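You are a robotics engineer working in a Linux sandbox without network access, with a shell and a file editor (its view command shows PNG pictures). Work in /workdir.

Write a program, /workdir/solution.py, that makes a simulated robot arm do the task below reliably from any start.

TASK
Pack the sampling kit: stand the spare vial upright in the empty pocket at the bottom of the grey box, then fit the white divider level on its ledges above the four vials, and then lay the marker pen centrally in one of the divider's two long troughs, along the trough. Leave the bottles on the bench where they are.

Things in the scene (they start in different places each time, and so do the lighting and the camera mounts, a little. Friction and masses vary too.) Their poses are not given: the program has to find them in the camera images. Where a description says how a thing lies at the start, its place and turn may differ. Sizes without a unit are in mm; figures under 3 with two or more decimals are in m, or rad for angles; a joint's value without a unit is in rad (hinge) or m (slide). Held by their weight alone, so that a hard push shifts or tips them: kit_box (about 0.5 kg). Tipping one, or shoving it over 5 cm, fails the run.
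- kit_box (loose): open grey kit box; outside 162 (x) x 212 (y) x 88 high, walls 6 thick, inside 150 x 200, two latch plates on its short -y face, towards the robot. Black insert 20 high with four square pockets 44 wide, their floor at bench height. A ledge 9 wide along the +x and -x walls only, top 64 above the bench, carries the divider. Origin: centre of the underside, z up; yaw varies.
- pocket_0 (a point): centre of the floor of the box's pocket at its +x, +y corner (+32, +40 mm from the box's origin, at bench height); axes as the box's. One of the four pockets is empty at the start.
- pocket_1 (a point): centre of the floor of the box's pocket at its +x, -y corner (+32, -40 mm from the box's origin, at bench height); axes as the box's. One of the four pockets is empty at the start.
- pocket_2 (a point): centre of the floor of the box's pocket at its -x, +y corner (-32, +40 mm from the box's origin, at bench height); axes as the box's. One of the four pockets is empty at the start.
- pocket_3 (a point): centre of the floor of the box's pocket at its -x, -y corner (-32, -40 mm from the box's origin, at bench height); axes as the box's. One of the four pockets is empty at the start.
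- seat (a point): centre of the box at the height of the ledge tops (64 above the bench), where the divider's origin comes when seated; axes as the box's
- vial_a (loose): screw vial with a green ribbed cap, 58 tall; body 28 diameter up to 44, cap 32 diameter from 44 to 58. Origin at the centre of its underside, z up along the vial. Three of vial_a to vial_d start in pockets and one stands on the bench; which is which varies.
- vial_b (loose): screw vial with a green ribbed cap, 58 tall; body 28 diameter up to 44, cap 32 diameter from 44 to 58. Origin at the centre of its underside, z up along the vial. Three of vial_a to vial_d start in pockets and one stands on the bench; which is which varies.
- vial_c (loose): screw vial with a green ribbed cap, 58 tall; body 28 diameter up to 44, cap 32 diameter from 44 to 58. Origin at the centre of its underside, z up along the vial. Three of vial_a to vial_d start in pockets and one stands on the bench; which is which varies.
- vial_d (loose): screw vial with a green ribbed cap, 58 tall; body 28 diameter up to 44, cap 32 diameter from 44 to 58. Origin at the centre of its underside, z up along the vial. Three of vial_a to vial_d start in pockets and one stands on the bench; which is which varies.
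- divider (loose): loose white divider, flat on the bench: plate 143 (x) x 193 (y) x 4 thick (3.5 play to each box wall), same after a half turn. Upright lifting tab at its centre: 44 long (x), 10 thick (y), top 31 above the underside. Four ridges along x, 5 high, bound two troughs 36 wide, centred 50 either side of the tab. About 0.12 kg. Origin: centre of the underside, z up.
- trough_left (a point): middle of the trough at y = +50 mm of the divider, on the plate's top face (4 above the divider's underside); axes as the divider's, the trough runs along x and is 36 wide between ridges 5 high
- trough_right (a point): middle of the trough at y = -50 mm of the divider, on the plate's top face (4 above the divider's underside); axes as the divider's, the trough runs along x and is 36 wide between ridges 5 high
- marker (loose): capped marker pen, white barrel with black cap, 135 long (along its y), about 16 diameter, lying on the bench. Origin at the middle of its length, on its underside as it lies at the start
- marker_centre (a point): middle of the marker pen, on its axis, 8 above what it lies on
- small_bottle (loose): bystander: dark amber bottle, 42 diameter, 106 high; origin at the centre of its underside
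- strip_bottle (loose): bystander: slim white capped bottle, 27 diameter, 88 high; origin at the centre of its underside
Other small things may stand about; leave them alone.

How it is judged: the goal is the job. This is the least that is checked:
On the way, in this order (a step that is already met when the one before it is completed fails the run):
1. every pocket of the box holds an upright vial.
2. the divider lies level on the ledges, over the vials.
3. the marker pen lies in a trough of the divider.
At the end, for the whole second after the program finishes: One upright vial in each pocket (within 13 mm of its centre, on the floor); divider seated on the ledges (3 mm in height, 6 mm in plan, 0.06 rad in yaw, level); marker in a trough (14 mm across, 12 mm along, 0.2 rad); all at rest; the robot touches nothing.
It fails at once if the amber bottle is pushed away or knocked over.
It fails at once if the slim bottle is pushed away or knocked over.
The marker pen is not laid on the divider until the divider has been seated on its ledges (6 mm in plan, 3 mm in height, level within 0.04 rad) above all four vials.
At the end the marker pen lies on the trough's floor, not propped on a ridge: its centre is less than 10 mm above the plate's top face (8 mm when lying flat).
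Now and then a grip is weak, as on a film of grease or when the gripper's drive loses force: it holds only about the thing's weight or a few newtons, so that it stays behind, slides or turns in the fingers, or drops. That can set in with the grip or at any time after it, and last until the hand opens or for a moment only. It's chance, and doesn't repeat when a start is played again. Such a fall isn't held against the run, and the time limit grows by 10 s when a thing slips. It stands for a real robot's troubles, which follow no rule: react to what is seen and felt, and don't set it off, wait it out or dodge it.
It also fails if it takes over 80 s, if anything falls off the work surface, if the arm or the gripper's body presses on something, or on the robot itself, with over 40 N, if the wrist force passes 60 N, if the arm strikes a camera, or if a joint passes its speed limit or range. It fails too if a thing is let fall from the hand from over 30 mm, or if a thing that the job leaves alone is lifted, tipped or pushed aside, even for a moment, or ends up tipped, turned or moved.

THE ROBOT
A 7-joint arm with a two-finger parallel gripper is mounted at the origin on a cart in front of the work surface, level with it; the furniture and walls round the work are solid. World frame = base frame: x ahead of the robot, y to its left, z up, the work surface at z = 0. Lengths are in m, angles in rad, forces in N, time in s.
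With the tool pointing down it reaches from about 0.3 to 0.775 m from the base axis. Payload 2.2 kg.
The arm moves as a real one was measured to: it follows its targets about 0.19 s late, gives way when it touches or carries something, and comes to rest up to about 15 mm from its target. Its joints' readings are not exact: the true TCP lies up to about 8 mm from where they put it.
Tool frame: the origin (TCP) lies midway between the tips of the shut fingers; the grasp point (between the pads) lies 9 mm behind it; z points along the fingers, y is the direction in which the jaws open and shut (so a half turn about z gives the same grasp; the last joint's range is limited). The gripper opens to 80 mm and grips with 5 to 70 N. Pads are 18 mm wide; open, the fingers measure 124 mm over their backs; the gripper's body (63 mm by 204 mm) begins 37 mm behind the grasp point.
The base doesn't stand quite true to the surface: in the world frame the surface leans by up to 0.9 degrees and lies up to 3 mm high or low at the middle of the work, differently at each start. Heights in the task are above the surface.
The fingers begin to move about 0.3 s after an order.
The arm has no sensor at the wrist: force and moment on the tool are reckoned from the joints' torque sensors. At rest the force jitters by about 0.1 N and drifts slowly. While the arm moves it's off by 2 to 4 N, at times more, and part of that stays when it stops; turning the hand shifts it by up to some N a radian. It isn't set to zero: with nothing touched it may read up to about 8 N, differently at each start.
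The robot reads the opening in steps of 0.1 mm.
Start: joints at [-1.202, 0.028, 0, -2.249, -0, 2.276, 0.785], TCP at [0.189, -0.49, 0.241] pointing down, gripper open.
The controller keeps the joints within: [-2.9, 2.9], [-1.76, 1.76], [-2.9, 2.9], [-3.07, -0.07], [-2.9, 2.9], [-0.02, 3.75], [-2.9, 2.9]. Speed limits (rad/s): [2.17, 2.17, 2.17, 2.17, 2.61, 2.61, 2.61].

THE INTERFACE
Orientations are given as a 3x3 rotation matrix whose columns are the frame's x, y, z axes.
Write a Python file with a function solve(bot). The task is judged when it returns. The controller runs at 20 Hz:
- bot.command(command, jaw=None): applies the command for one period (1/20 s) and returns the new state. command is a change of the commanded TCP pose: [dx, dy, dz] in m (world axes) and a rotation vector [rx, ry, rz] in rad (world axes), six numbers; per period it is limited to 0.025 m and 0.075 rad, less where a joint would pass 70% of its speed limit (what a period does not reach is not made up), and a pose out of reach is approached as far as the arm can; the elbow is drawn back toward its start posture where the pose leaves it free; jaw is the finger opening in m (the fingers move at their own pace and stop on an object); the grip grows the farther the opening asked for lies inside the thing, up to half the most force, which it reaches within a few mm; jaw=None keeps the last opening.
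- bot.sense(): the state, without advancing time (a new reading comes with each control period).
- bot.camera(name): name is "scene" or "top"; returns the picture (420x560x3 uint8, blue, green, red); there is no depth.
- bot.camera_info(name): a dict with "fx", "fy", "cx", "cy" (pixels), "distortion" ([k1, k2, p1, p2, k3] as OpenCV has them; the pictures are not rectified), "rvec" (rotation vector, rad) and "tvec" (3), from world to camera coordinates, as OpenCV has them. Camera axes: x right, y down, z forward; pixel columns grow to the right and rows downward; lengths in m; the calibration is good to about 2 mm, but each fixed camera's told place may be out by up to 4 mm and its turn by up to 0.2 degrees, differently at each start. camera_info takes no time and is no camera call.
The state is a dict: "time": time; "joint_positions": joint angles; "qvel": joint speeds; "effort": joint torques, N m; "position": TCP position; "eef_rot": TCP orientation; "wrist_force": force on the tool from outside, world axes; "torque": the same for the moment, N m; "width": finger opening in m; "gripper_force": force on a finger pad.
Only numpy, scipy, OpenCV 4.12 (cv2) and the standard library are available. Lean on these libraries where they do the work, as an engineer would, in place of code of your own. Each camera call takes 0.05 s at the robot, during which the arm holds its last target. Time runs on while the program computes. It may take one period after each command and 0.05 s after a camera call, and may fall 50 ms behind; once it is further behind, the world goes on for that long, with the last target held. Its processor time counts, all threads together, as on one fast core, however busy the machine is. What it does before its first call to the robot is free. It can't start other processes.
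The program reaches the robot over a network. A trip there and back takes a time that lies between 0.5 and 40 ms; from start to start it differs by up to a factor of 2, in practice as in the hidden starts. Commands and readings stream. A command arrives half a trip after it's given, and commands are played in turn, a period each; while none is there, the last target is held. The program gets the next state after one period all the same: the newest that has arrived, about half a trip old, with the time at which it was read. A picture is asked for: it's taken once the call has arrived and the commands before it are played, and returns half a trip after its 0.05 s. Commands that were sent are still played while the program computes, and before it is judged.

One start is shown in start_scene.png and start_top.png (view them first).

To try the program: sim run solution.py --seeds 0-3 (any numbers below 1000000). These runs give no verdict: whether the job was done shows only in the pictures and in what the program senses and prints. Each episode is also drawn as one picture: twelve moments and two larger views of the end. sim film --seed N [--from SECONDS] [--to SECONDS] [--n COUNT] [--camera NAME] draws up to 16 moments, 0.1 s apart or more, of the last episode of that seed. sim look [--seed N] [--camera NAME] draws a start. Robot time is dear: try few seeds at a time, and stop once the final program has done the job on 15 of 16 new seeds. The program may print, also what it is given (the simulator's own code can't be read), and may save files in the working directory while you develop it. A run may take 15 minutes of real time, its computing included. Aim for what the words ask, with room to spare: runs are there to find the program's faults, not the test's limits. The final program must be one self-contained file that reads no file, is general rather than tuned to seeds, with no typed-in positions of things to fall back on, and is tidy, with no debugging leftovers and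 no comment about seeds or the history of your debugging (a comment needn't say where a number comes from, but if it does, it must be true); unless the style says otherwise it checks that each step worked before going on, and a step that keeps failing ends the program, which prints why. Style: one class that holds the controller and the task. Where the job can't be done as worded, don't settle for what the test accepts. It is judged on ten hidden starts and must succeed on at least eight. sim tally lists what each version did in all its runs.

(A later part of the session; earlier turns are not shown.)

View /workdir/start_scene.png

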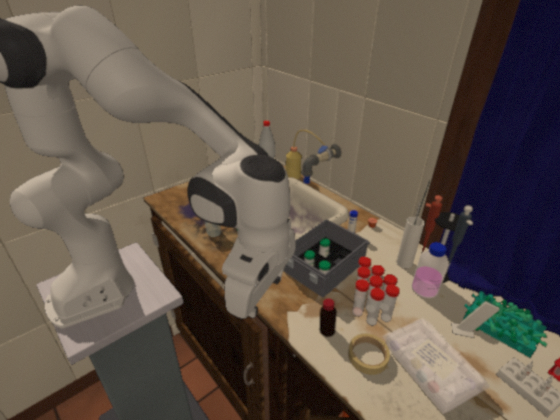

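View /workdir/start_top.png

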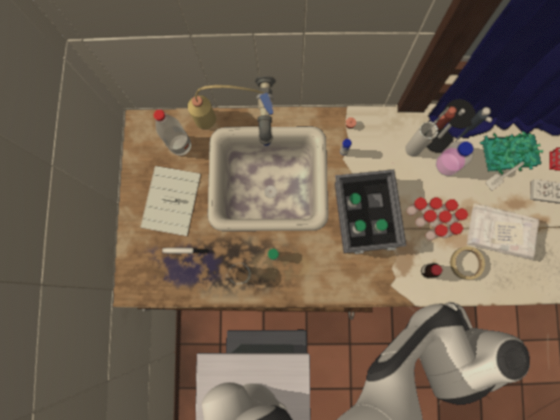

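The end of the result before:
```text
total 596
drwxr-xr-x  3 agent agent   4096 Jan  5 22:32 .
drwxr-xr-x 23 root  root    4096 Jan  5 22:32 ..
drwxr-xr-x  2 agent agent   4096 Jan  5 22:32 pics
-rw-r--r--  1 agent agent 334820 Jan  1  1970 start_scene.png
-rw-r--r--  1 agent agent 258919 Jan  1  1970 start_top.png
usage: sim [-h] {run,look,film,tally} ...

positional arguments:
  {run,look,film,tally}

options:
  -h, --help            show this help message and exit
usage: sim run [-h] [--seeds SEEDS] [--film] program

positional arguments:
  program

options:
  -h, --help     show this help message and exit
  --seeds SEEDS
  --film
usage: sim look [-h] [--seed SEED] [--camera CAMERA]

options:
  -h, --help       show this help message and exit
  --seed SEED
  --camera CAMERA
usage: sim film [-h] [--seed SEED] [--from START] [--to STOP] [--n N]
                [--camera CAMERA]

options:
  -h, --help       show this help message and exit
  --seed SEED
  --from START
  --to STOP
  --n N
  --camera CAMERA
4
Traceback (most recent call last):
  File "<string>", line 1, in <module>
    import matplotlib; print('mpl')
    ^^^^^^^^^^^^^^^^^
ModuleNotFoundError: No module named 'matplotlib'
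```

```bash
cd /workdir; mkdir -p d; cat > cap.py <<'E'
import numpy as np, cv2, pickle, time,os
def solve(bot):
    d={'info':{c:bot.camera_info(c) for c in('top','scene')},'s':bot.sense()}
    for c in('top','scene'): d[c]=[bot.camera(c) for _ in range(6)]
    k=int(abs(d['info']['top']['tvec'][0])*1e7)%100000
    pickle.dump(d,open(f'/workdir/d/cap_{k}.pkl','wb'))
    print(k,d['info'],bot.sense())
E
time sim run cap.py --seeds 0-3; ls d pics; sim tally
```

```text
seed 0: ran (1.96 s)
  peaks (forces smoothed over 0.04 s; joint_speed as a share of its limit): {'wrist_N': 0.06, 'joint_speed': 0.0}
  printed:
    72885 {'top': {'fx': 462.7547926363877, 'fy': 462.7547926363877, 'cx': 278.90590386408707, 'cy': 207.2397813726504, 'distortion': array([-0.08983045,  0.        ,  0.        ,  0.        ,  0.        ]), 'rvec': array([ 2.10883657, -2.11729544,  0.20495922]), 'tvec': array([-0.07728851,  0.55702388,  1.27432398])}, 'scene': {'fx': 369.0474914791988, 'fy': 369.0474914791988, 'cx': 279.7692328501408, 'cy': 212.29142573364436, 'distortion': array([0.03193375, 0.        , 0.        , 0.        , 0.        ]), 'rvec': array([ 2.05355962, -0.77827301,  0.36767759]), 'tvec': array([-0.46955699,  0.21731438,  1.05914951])}} {'time': 0.6583, 'joint_positions': array([-1.20209852e+00,  2.67455611e-02,  1.02826267e-04, -2.25270814e+00,
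           -9.20652523e-06,  2.27641071e+00,  7.85398131e-01]), 'qvel': array([ 9.44126046e-05, -7.28137474e-05,  2.77715652e-04,  1.26023506e-04,
           -5.81931668e-04, -1.38562553e-03,  1.31035161e-04]), 'effort': array([ -1.91299747, -32.02392618,  -1.88519626,  24.32121969,
             0.23881343,   3.3575913 ,   0.19377449]), 'position': array([ 0.18871679, -0.48829349,  0.23993802]), 'eef_rot': array([[ 3.60499790e-01, -9.32758645e-01, -1.10095821e-03],
           [-9.32754331e-01, -3.60501471e-01,  2.83683939e-03],
           [-3.04298351e-03,  4.24353284e-06, -9.99995370e-01]]), 'wrist_force': array([ 2.48274087,  2.67022084, -4.86416349]), 'torque': array([ 0.41607394, -0.17122364,  0.12175668]), 'gripper_force': 0.0, 'width': 0.080497}
seed 1: ran (1.96 s)
  peaks (forces smoothed over 0.04 s; joint_speed as a share of its limit): {'wrist_N': 0.06, 'joint_speed': 0.0}
  printed:
    89150 {'top': {'fx': 462.7547926363877, 'fy': 462.7547926363877, 'cx': 278.90590386408707, 'cy': 207.2397813726504, 'distortion': array([-0.08983045,  0.        ,  0.        ,  0.        ,  0.        ]), 'rvec': array([ 2.11960279, -2.15931373,  0.18306812]), 'tvec': array([-0.08891502,  0.52903242,  1.28672794])}, 'scene': {'fx': 369.0474914791988, 'fy': 369.0474914791988, 'cx': 279.7692328501408, 'cy': 212.29142573364436, 'distortion': array([0.03193375, 0.        , 0.        , 0.        , 0.        ]), 'rvec': array([ 2.07262755, -0.7667854 ,  0.38259982]), 'tvec': array([-0.4838529 ,  0.2300086 ,  1.03912283])}} {'time': 0.6583, 'joint_positions': array([-1.20209413e+00,  2.67390851e-02,  1.02030862e-04, -2.25270584e+00,
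            9.07988989e-06,  2.27640908e+00,  7.85404719e-01]), 'qvel': array([ 0.00012558, -0.00036196, -0.00021999,  0.00055423, -0.00032489,
            0.0004189 ,  0.00039307]), 'effort': array([  1.21289486, -30.00160157,   1.2318198 ,  20.80427631,
             0.49265303,   2.12433777,   0.04980068]), 'position': array([ 0.18872084, -0.48829319,  0.23994226]), 'eef_rot': array([[ 3.60485945e-01, -9.32764014e-01, -1.08543078e-03],
           [-9.32759705e-01, -3.60487579e-01,  2.83518516e-03],
           [-3.03584300e-03, -9.59830869e-06, -9.99995392e-01]]), 'wrist_force': array([-0.05657903, -4.12554555, -1.33783996]), 'torque': array([-0.00356224,  0.01117931, -0.03845242]), 'gripper_force': 0.0, 'width': 0.080497}
seed 2: ran (1.98 s)
  peaks (forces smoothed over 0.04 s; joint_speed as a share of its limit): {'wrist_N': 0.07, 'joint_speed': 0.0}
  printed:
    57603 {'top': {'fx': 462.7547926363877, 'fy': 462.7547926363877, 'cx': 278.90590386408707, 'cy': 207.2397813726504, 'distortion': array([-0.08983045,  0.        ,  0.        ,  0.        ,  0.        ]), 'rvec': array([ 2.07861039, -2.14280052,  0.19208367]), 'tvec': array([-0.0757604 ,  0.5423658 ,  1.29925439])}, 'scene': {'fx': 369.0474914791988, 'fy': 369.0474914791988, 'cx': 279.7692328501408, 'cy': 212.29142573364436, 'distortion': array([0.03193375, 0.        , 0.        , 0.        , 0.        ]), 'rvec': array([ 2.0693957 , -0.75091949,  0.39348521]), 'tvec': array([-0.48197786,  0.19940544,  1.06344633])}} {'time': 0.6833, 'joint_positions': array([-1.20208437e+00,  2.67440359e-02,  1.03699922e-04, -2.25271040e+00,
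           -1.67459692e-07,  2.27641080e+00,  7.85404405e-01]), 'qvel': array([-1.72704714e-04,  3.12807352e-04,  5.34973512e-05,  6.28747220e-04,
           -1.88446398e-03,  4.29008933e-04,  4.34319679e-04]), 'effort': array([ -0.05769675, -31.56933035,  -0.05140659,  23.25614958,
             0.23032685,   2.77492891,   0.12831569]), 'position': array([ 0.18872478, -0.48828959,  0.23993784]), 'eef_rot': array([[ 3.60502490e-01, -9.32757609e-01, -1.09479483e-03],
           [-9.32753285e-01, -3.60504152e-01,  2.83991615e-03],
           [-3.04363148e-03, -2.62336545e-06, -9.99995368e-01]]), 'wrist_force': array([-0.0811534 , -0.52891567, -4.55430881]), 'torque': array([ 0.13276471, -0.34760865,  0.04097457]), 'gripper_force': 0.0, 'width': 0.080497}
seed 3: ran (1.98 s)
  peaks (forces smoothed over 0.04 s; joint_speed as a share of its limit): {'wrist_N': 0.05, 'joint_speed': 0.0}
  printed:
    31716 {'top': {'fx': 462.7547926363877, 'fy': 462.7547926363877, 'cx': 278.90590386408707, 'cy': 207.2397813726504, 'distortion': array([-0.08983045,  0.        ,  0.        ,  0.        ,  0.        ]), 'rvec': array([ 2.09914322, -2.12727684,  0.19958671]), 'tvec': array([-0.0831716 ,  0.53858813,  1.28933444])}, 'scene': {'fx': 369.0474914791988, 'fy': 369.0474914791988, 'cx': 279.7692328501408, 'cy': 212.29142573364436, 'distortion': array([0.03193375, 0.        , 0.        , 0.        , 0.        ]), 'rvec': array([ 2.07755833, -0.70179383,  0.41456714]), 'tvec': array([-0.47426589,  0.19756707,  1.0534292 ])}} {'time': 0.6833, 'joint_positions': array([-1.20203578e+00,  2.67396519e-02,  1.02310048e-04, -2.25271767e+00,
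            5.24449835e-06,  2.27640157e+00,  7.85402652e-01]), 'qvel': array([-0.00065603, -0.00026876,  0.0003535 , -0.000808  ,  0.00028332,
            0.00054329,  0.00012976]), 'effort': array([ -1.47329816, -28.24804715,  -1.43445466,  20.41913869,
             0.39563404,   2.18789967,   0.1547983 ]), 'position': array([ 0.18874673, -0.4882762 ,  0.23993619]), 'eef_rot': array([[ 3.60544861e-01, -9.32741230e-01, -1.09548996e-03],
           [-9.32736868e-01, -3.60546525e-01,  2.85263762e-03],
           [-3.05574782e-03, -6.69995840e-06, -9.99995331e-01]]), 'wrist_force': array([1.68709355, 0.77746916, 2.00618418]), 'torque': array([-0.03072216, -0.1219936 ,  0.07636172]), 'gripper_force': 0.0, 'width': 0.080497}
4 run
d:
cap_31716.pkl
cap_57603.pkl
cap_72885.pkl
cap_89150.pkl

pics:
version 1, cap.py: 4 runs, on seeds 0-3; peak wrist force 0 N, highest fall 0 mm, largest shift of a thing to be left alone 1 mm
The program as it stands hasn't run.

real	0m27.576s
user	0m0.046s
sys	0m0.000s
```

```bash
cd /workdir; for s in 4 5 6 7 8 9 10 11; do sim look --seed $s --camera top; done; sim look --seed 4; ls -la pics . ; cat > v.py <<'E'
import pickle,glob,cv2,numpy as np
T=[];S=[]
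for k in (72885,89150,57603,31716):
    d=pickle.load(open(f'd/cap_{k}.pkl','rb'))
    t=np.array(d['top'],float); print(t.std(0).mean())
    for c in('top','scene'):
        i=d['info'][c];R=cv2.Rodrigues(i['rvec'])[0];print(c,-R.T@i['tvec'])
    T.append(cv2.resize(t.mean(0).astype('u1')[100:320,100:480],None,fx=2.6,fy=2.6,interpolation=cv2.INTER_CUBIC))
    S.append(cv2.resize(np.mean(d['scene'],0).astype('u1')[140:360,100:480],None,fx=2.6,fy=2.6,interpolation=cv2.INTER_CUBIC))
cv2.imwrite('a.png',np.vstack([np.hstack(T[:2]),np.hstack(T[2:])]))
cv2.imwrite('b.png',np.vstack([np.hstack(S[:2]),np.hstack(S[2:])]))
E
python3 v.py
```

View /workdir/a.png

View /workdir/b.png

```text
picture: /workdir/pics/look_1.png
picture: /workdir/pics/look_2.png
picture: /workdir/pics/look_3.png
picture: /workdir/pics/look_4.png
picture: /workdir/pics/look_5.png
picture: /workdir/pics/look_6.png
picture: /workdir/pics/look_7.png
picture: /workdir/pics/look_8.png
picture: /workdir/pics/look_9.png
.:
total 604
drwxr-xr-x  4 agent agent   4096 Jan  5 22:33 .
drwxr-xr-x 23 root  root    4096 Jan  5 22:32 ..
-rw-r--r--  1 agent agent    349 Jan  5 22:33 cap.py
drwxr-xr-x  2 agent agent   4096 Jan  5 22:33 d
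drwxr-xr-x  2 agent agent   4096 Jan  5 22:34 pics
-rw-r--r--  1 agent agent 334820 Jan  1  1970 start_scene.png
-rw-r--r--  1 agent agent 258919 Jan  1  1970 start_top.png

pics:
total 2440
drwxr-xr-x 2 agent agent   4096 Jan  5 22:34 .
drwxr-xr-x 4 agent agent   4096 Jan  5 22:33 ..
-rw-r--r-- 1 agent agent 269023 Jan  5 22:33 look_1.png
-rw-r--r-- 1 agent agent 269134 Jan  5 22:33 look_2.png
-rw-r--r-- 1 agent agent 257396 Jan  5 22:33 look_3.png
-rw-r--r-- 1 agent agent 266252 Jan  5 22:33 look_4.png
-rw-r--r-- 1 agent agent 271216 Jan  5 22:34 look_5.png
-rw-r--r-- 1 agent agent 270302 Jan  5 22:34 look_6.png
-rw-r--r-- 1 agent agent 258673 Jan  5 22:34 look_7.png
-rw-r--r-- 1 agent agent 264369 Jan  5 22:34 look_8.png
-rw-r--r-- 1 agent agent 345617 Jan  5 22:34 look_9.png
0.48765340374232974
top [ 0.29226194 -0.08799338  1.35904042]
scene [-0.11212207 -0.89107     0.76349845]
0.5062321017139086
top [ 0.31098521 -0.08698026  1.35616099]
scene [-0.0873742  -0.86623093  0.78025866]
0.5092493497365537
top [ 0.2750371  -0.10901544  1.37856175]
scene [-0.11838537 -0.89461877  0.76721929]
0.5023064767939923
top [ 0.27372829 -0.10113757  1.36902227]
scene [-0.11896236 -0.8786973   0.76642872]
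```

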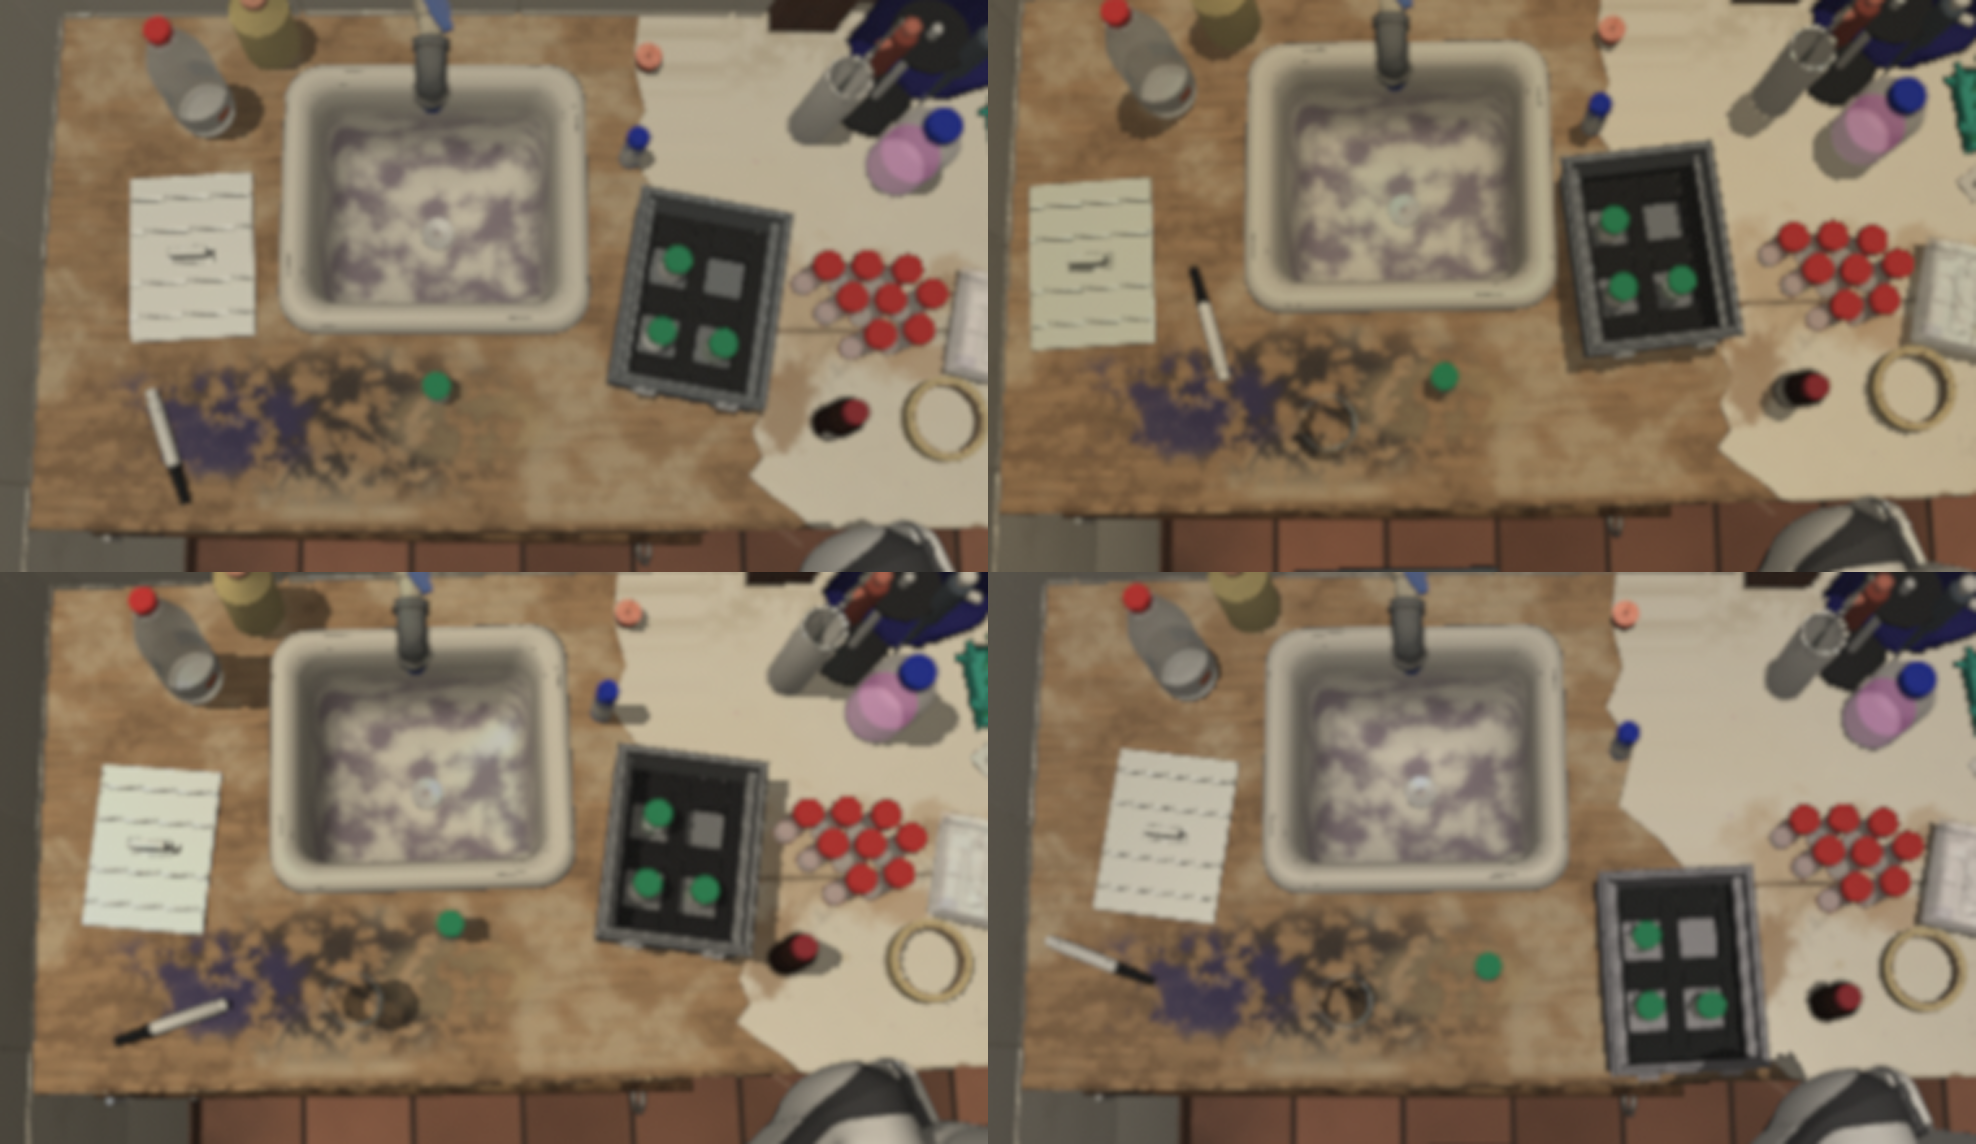

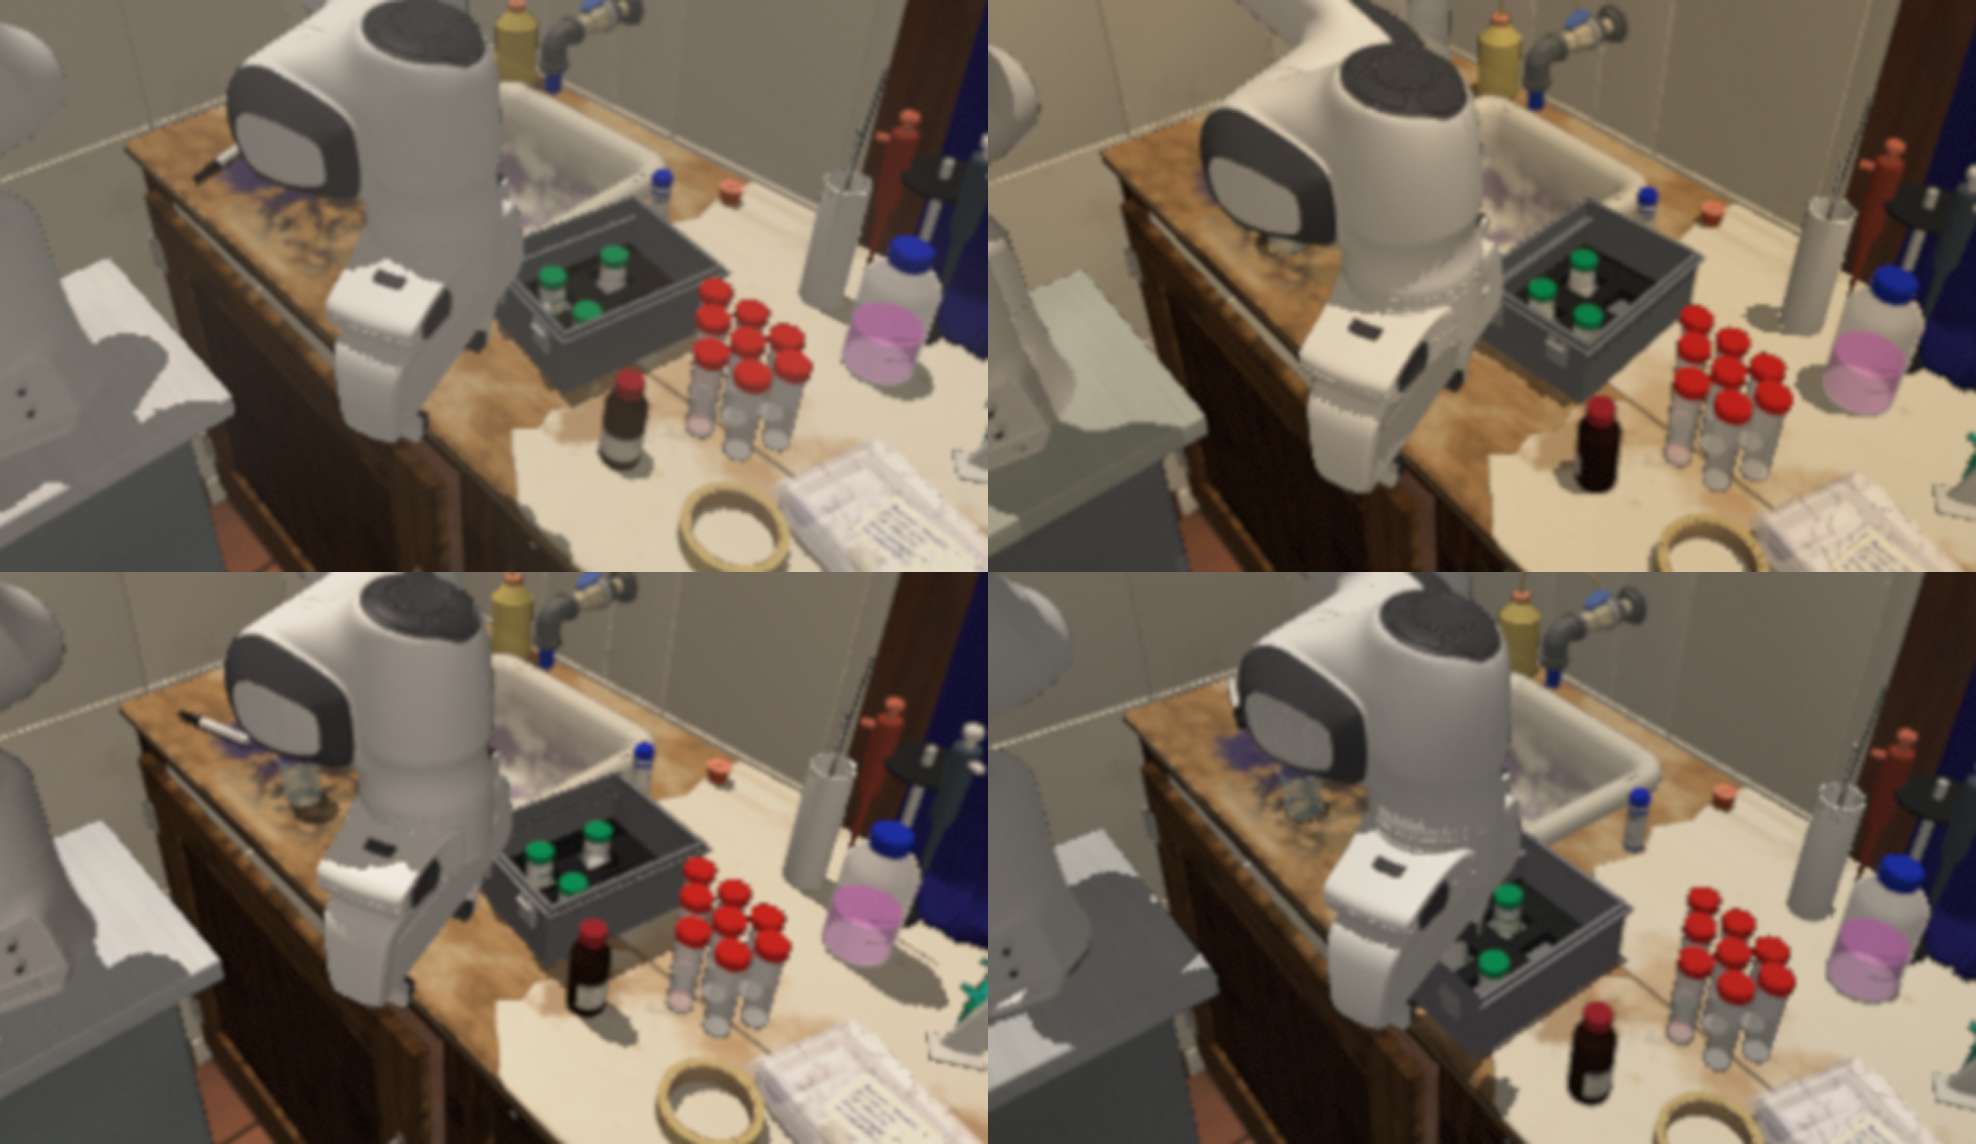

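```bash
cd /workdir; python3 -c "
import cv2,numpy as np
I=[cv2.imread(f'pics/look_{i}.png') for i in range(1,9)];print(I[0].shape)
I=[cv2.resize(i[100:330,100:480],None,fx=2,fy=2,interpolation=cv2.INTER_CUBIC) for i in I]
cv2.imwrite('a.png',np.vstack([np.hstack(I[k:k+2]) for k in (0,2,4,6)]))"
```

View /workdir/a.png

```text
(420, 560, 3)
```

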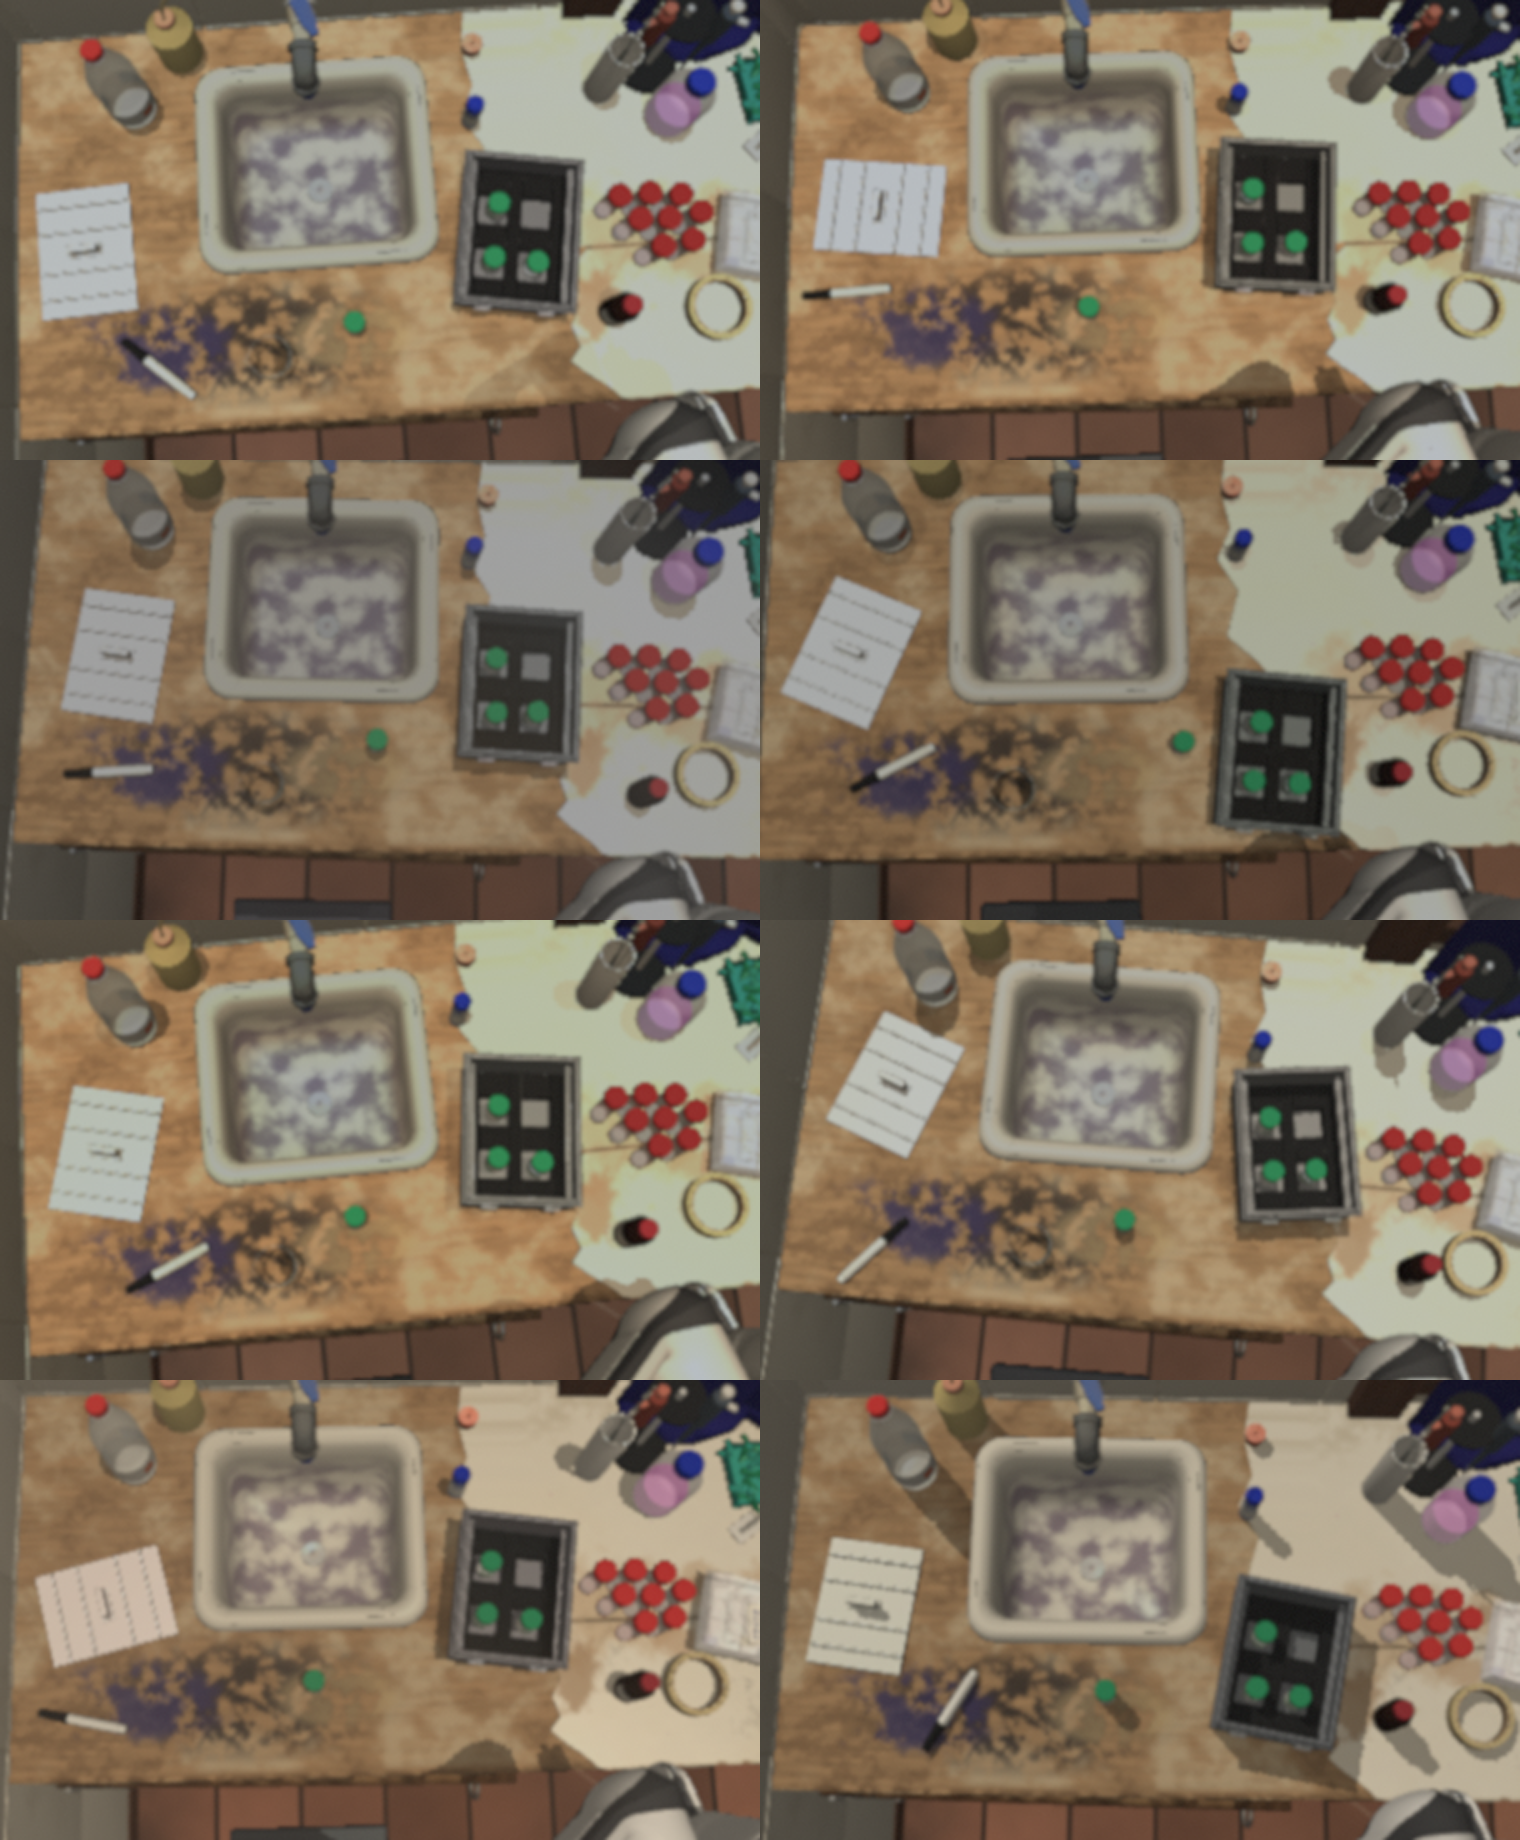

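```bash
cd /workdir; cat > v.py <<'E'
import pickle,glob,cv2,numpy as np
T=[];S=[]
for k in (72885,89150,57603):
    d=pickle.load(open(f'd/cap_{k}.pkl','rb'))
    g=lambda a:(255*(a/255)**.6).astype('u1')
    T.append(cv2.resize(g(np.mean(d['top'],0))[150:265,315:410],None,fx=7,fy=7,interpolation=cv2.INTER_CUBIC))
    S.append(cv2.resize(g(np.mean(d['scene'],0))[210:300,285:380],None,fx=7,fy=7,interpolation=cv2.INTER_CUBIC))
cv2.imwrite('a.png',np.vstack([np.hstack(T),np.hstack(S)]))
E
python3 v.py
```

View /workdir/a.png

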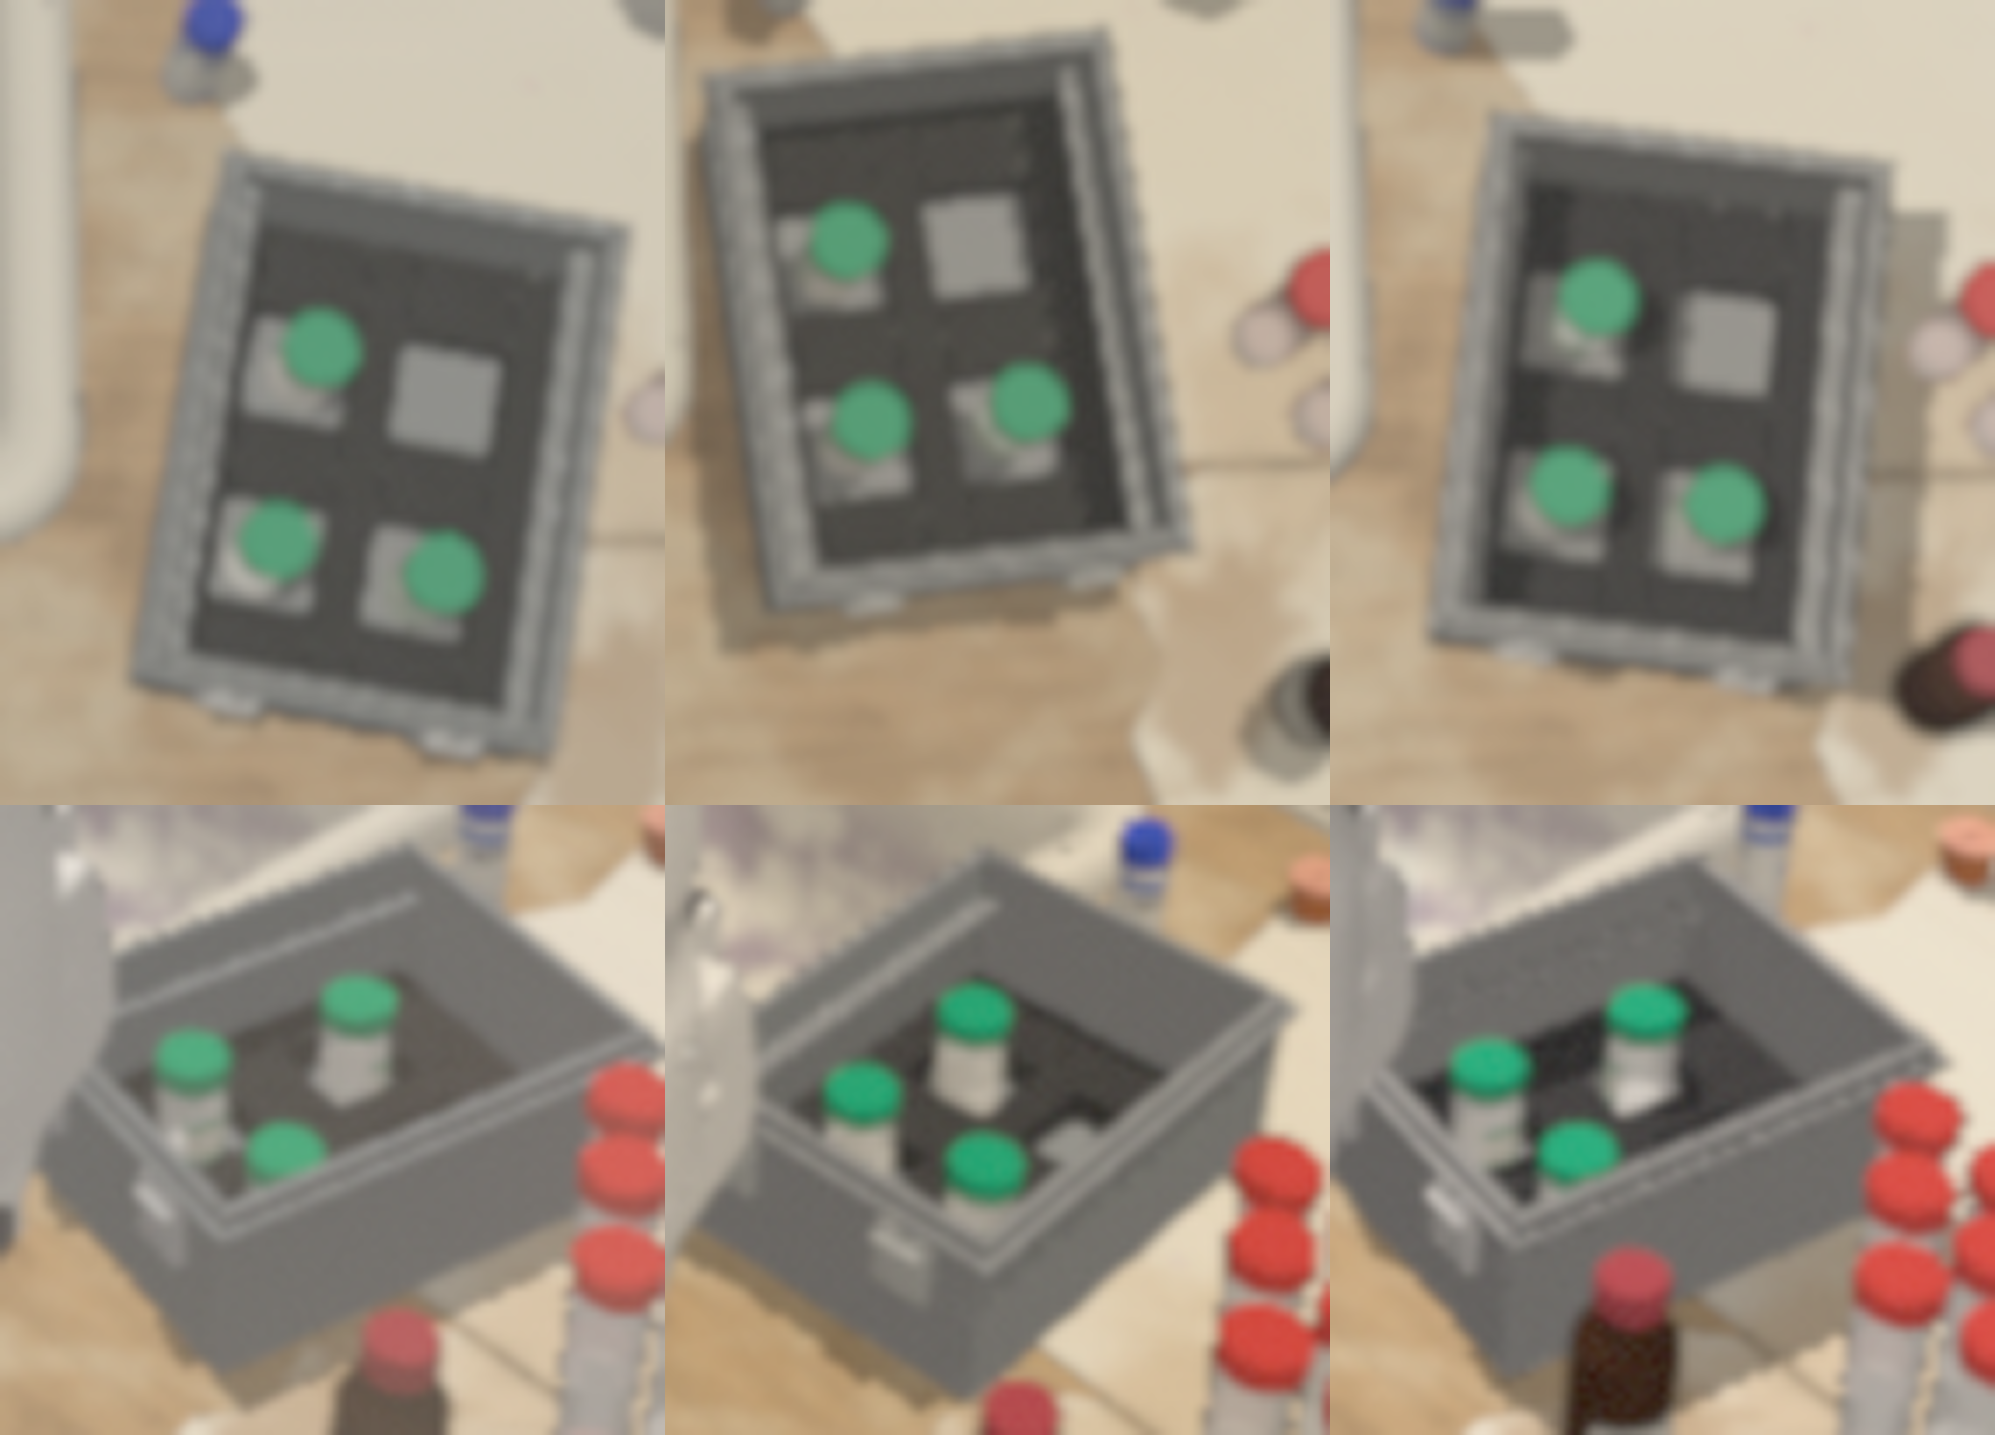

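```bash
cd /workdir; cat > lib.py <<'E'
import numpy as np, cv2
from scipy import ndimage, optimize
from scipy.spatial.transform import Rotation as Rot
class Cam:
    def __init__(s,i):
        s.K=np.array([[i['fx'],0,i['cx']],[0,i['fy'],i['cy']],[0,0,1.]]);s.D=np.array(i['distortion'],float)
        s.r=np.array(i['rvec'],float);s.t=np.array(i['tvec'],float);s.R=cv2.Rodrigues(s.r)[0];s.c=-s.R.T@s.t
    def proj(s,P):
        P=np.asarray(P,float);q=P@s.R.T+s.t;n=q[...,:2]/q[...,2:];n=n*(1+s.D[0]*(n*n).sum(-1,keepdims=True))
        return n*[s.K[0,0],s.K[1,1]]+s.K[:2,2]
    def back(s,uv,z):
        n=cv2.undistortPoints(np.asarray(uv,float).reshape(-1,1,2),s.K,s.D).reshape(-1,2)
        d=np.c_[n,np.ones(len(n))]@s.R;return (s.c+d*((z-s.c[2])/d[:,2:])).squeeze()
X0,Y0,RES=.2,-.62,.002
def ortho(cam,im,z):
    x,y=np.meshgrid(X0+RES*np.arange(300),Y0+RES*np.arange(560),indexing='ij')
    m=cam.proj(np.dstack([x,y,x*0+z])).astype('f4');return cv2.remap(im,m,None,cv2.INTER_LINEAR)
def green(im):
    im=im.astype('f4');return (im[...,1]-np.maximum(im[...,2],im[...,0]*.8))/(im[...,1]+20)
def caps(cam,im):
    g=green(im);n,l,st,c=cv2.connectedComponentsWithStats((g>.2).astype('u1'))
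    P=[cam.back(c[i],.056) for i in range(1,n) if 50<st[i,4]<170]
    return [p for p in P if np.hypot(*p[:2])<.8]
def Rz(a): return Rot.from_rotvec([0,0,a]).as_matrix()
def boxc(cam,im):
    C=np.array(caps(cam,im));o=ortho(cam,im,.07).astype('f4');v=o.max(2)
    dark=(v<.5*np.median(v)).astype('u1');best=None
    dark=cv2.morphologyEx(dark,cv2.MORPH_OPEN,np.ones((3,3)))
    for c in cv2.findContours(dark,cv2.RETR_EXTERNAL,cv2.CHAIN_APPROX_NONE)[0]:
        (j,i),(w,h),a=cv2.minAreaRect(c);e=abs(min(w,h)*RES-.135)+abs(max(w,h)*RES-.195)
        if best is None or e<best[0]:
            a=np.radians(a)+(np.pi/2 if w>h else 0);best=(e,X0+RES*i,Y0+RES*j,(np.pi/2-a)%np.pi-np.pi)
    return np.array(best[1:]),C
def divc(cam,im):
    o=ortho(cam,im,.004).astype('f4');w=o[...,0];t=.5*(np.percentile(w,35)+np.percentile(w,92));best=None
    m=cv2.morphologyEx((w>t).astype('u1'),cv2.MORPH_CLOSE,np.ones((3,3)))
    for c in cv2.findContours(m,cv2.RETR_EXTERNAL,cv2.CHAIN_APPROX_NONE)[0]:
        (j,i),(w,h),a=cv2.minAreaRect(c);e=abs(min(w,h)*RES-.143)+abs(max(w,h)*RES-.193)
        if best is None or e<best[0]:
            a=np.radians(a)+(np.pi/2 if w>h else 0);best=(e,X0+RES*i,Y0+RES*j,(np.pi/2-a)%np.pi-np.pi)
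    return np.array(best[1:])
E
cat > v.py <<'E'
import pickle;from lib import *
T=[]
for k in (72885,89150,57603,31716):
    d=pickle.load(open(f'd/cap_{k}.pkl','rb'));cam=Cam(d['info']['top']);im=d['top'][0]
    b,C=boxc(cam,im);print(b,C.round(3).tolist(),divc(cam,im))
    o=ortho(cam,im,0)
    for x in np.arange(.3,.8,.1):
      for y in np.arange(-.6,.5,.1): cv2.circle(o,(int((y-Y0)/RES+.5),int((x-X0)/RES+.5)),1,(0,255,255) if abs(y)>.01 else (0,0,255),-1)
    T.append(cv2.resize(o[::-1,::-1],None,fx=1.7,fy=1.7))
cv2.imwrite('a.png',np.vstack([np.hstack(T[:2]),np.hstack(T[2:])]))
E
python3 v.py
```

View /workdir/a.png

```text
[ 0.5369231  -0.33538461 -1.76819189] [[0.579, -0.316, 0.056], [0.499, -0.295, 0.056], [0.485, -0.362, 0.056], [0.44, -0.047, 0.056]] [ 0.59764212  0.23983618 -1.52205435]
[ 0.55891046 -0.31815842 -1.46481184] [[0.591, -0.278, 0.056], [0.522, -0.35, 0.056], [0.516, -0.285, 0.056], [0.42, -0.086, 0.056]] [ 0.56137088  0.31800183 -1.52244704]
[ 0.53556442 -0.32968613 -1.73155908] [[0.578, -0.311, 0.056], [0.499, -0.294, 0.056], [0.489, -0.358, 0.056], [0.458, -0.073, 0.056]] [ 0.56657874  0.27952417 -1.67906692]
[ 0.38908978 -0.34079547 -1.52083795] [[0.442, -0.302, 0.056], [0.408, -0.126, 0.056], [0.364, -0.302, 0.056], [0.363, -0.369, 0.056]] [ 0.57293311  0.2465802  -1.70100778]
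```

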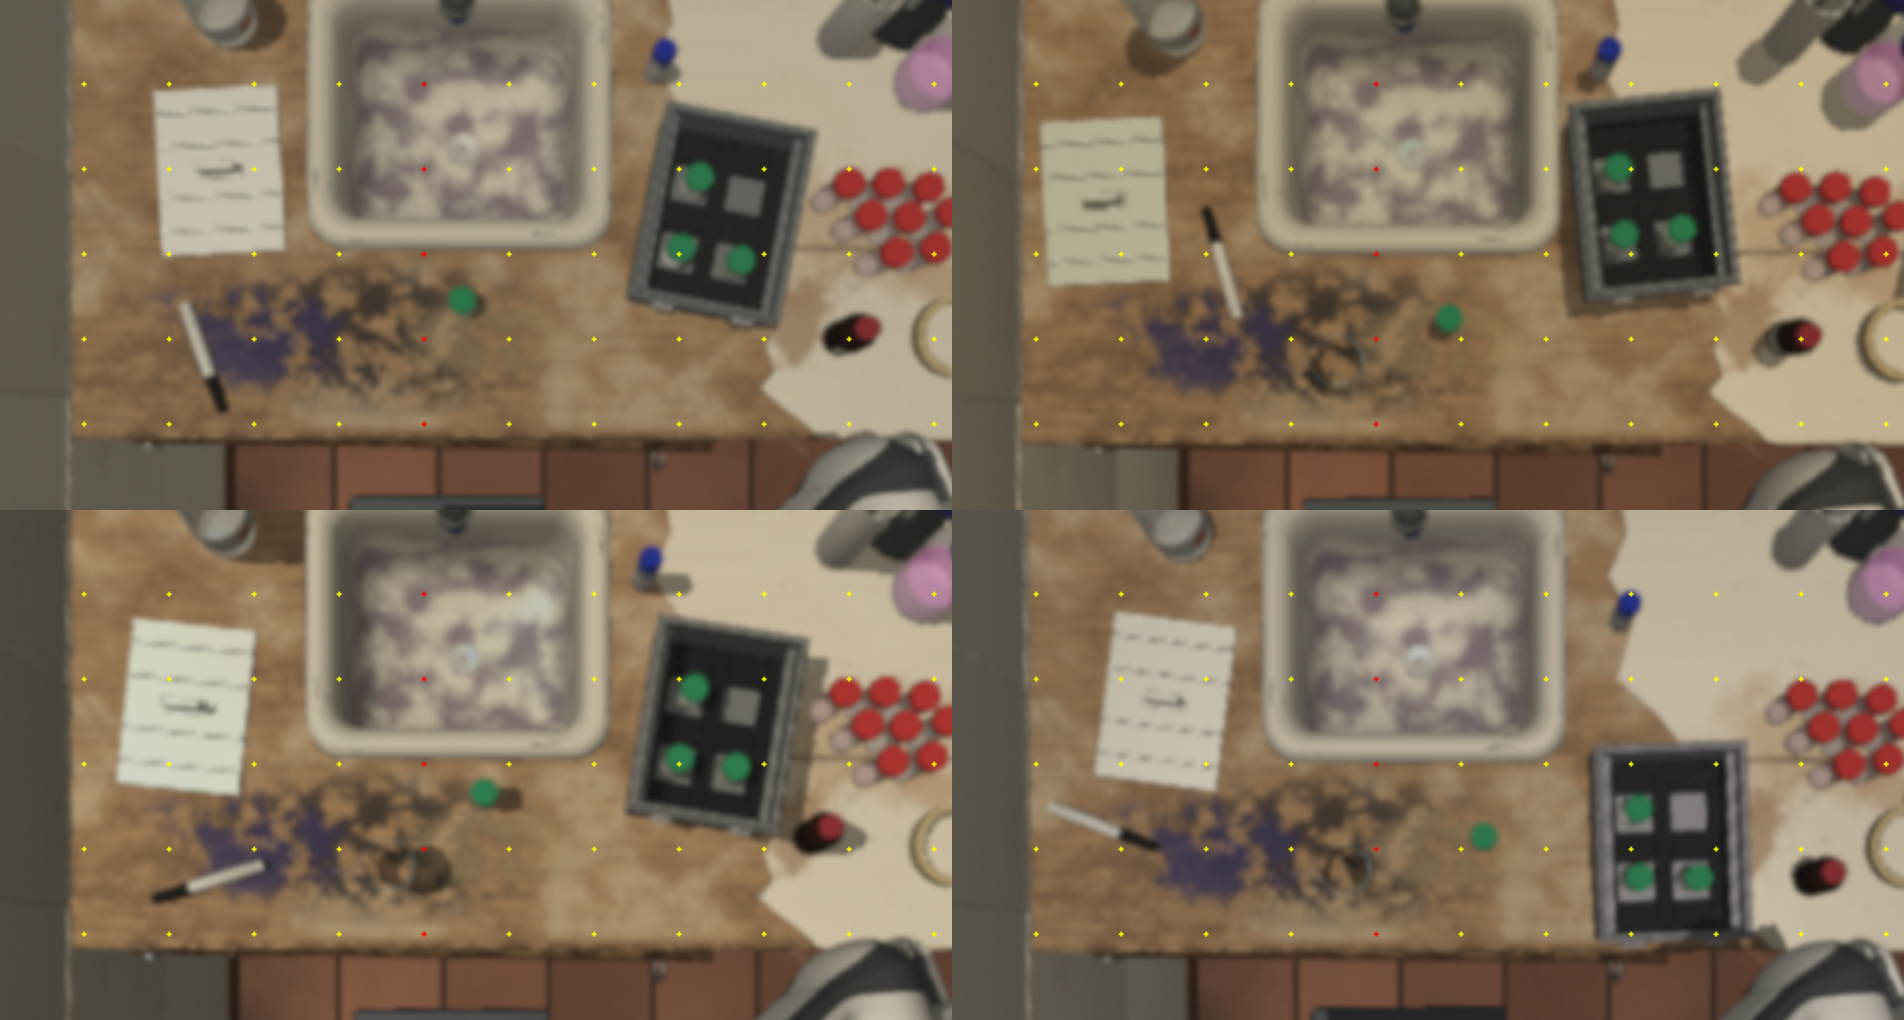

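```bash
cd /workdir; cat lib.py > ex.py; cat >> ex.py <<'E'
import pickle
def down(a): return Rz(a)@np.diag([1,-1,-1.])
def solve(bot):
    L=[];I=[];s=bot.sense();st={'p':s['position'].copy(),'R':s['eef_rot'].copy(),'s':s}
    info={c:bot.camera_info(c) for c in('top','scene')}
    def step(p,R,jaw=None,tag=''):
        st['s']=bot.command(np.r_[p-st['p'],Rot.from_matrix(R@st['R'].T).as_rotvec()],jaw);st['p']=p.copy();st['R']=R
        L.append(dict(st['s'],cp=p.copy(),cR=R,tag=tag))
    def move(p,a,T,jaw=None,w=12,lin=False):
        p=np.array(p,float);p0,R0=st['p'],st['R'];rv=Rot.from_matrix(down(a)@R0.T).as_rotvec();n=int(T*20)
        for k in range(1,n+1):
            u=k/n;u=u if lin else u*u*(3-2*u);step(p0+u*(p-p0),Rot.from_rotvec(u*rv).as_matrix()@R0,jaw,'m')
        for k in range(w): step(st['p'],st['R'],jaw,'w')
    def fix(p,n=20):
        for k in range(n): step(st['p']+.12*(np.array(p)-st['s']['position']),st['R'],None,'f')
    def snap(t): I.append((t,bot.camera('top'),bot.camera('scene'),bot.sense()))
    def touch():
        f0=st['s']['wrist_force'][2]
        for k in range(60):
            step(st['p']-[0,0,.001],st['R'],None,'t')
            if st['s']['wrist_force'][2]-f0>9:break
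    snap('start');cam=Cam(info['top']);b,C=boxc(cam,I[0][1]);dv=divc(cam,I[0][1])
    v=max(C,key=lambda c:np.linalg.norm(c[:2]-b[:2]));a=-np.pi/2
    try:
        move([v[0],v[1],.22],a,2.,w=0)
        move([v[0],v[1],.085],a,1);fix([v[0],v[1],.085]);snap('open')
        move(st['p'],a,.5,0.,w=20);snap('shut');touch();z=st['s']['position'][2];snap('touch')
        move(st['p']+[0,0,.03],a,.5);move(st['p'],a,.5,.08)
        for d in np.array([[1,0,0],[-1,0,0],[0,1,0],[0,-1,0]]): move(st['p']+d*.015,a,1.5,lin=True,w=8)
        move([v[0],v[1],z-.01],a,.8);fix([v[0],v[1],z-.013]);snap('around')
        move(st['p'],a,.5,0.,w=15);snap('grip');move([v[0],v[1],.17],a,1);snap('lift')
        pk=b[:2]+Rz(b[2])[:2,:2]@[.032,.04]
        move([*pk,.17],b[2],1.5);snap('over');move([*pk,.085],b[2],1);fix([*pk,.085]);snap('low')
        touch();move(st['p']+[0,0,.005],b[2],.2,.046,w=15);move([*pk,.2],b[2],1,w=0)
        move([.45,0,.2],a,1.5,w=0);snap('mid');move([*dv[:2],.15],dv[2],1.5,.06,w=0);move([*dv[:2],.05],dv[2],.8);fix([*dv[:2],.05],10);snap('dhover')
        move(st['p']-[0,0,.033],dv[2],.6);move(st['p'],dv[2],.5,0.,w=15);snap('dgrip')
        move([*dv[:2],.17],dv[2],1.2);snap('dlift');move([.45,0,.17],a,1.5,w=0);move([*b[:2],.17],b[2],1.5);snap('dover')
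        move([*b[:2],.125],b[2],.7);fix([*b[:2],.125]);snap('dlow');touch();snap('dtouch')
    finally:
        pickle.dump((info,L,I),open(f"/workdir/d/ex_{int(abs(info['top']['tvec'][0])*1e7)%100000}.pkl",'wb'))
E
time sim run ex.py --seeds 0-1
```

```text
seed 0: ran (53.64 s, 0.1 s of it while the program computed)
  peaks (forces smoothed over 0.04 s; joint_speed as a share of its limit): {'wrist_N': 9.24, 'joint_speed': 0.45}
seed 1: ran (53.79 s, 0.1 s of it while the program computed)
  peaks (forces smoothed over 0.04 s; joint_speed as a share of its limit): {'wrist_N': 11.21, 'joint_speed': 0.47}
seed 0 drawn, picture: /workdir/pics/film_6_0.png
seed 1 drawn, picture: /workdir/pics/film_6_1.png
2 run

real	1m51.951s
user	0m0.039s
sys	0m0.009s
```

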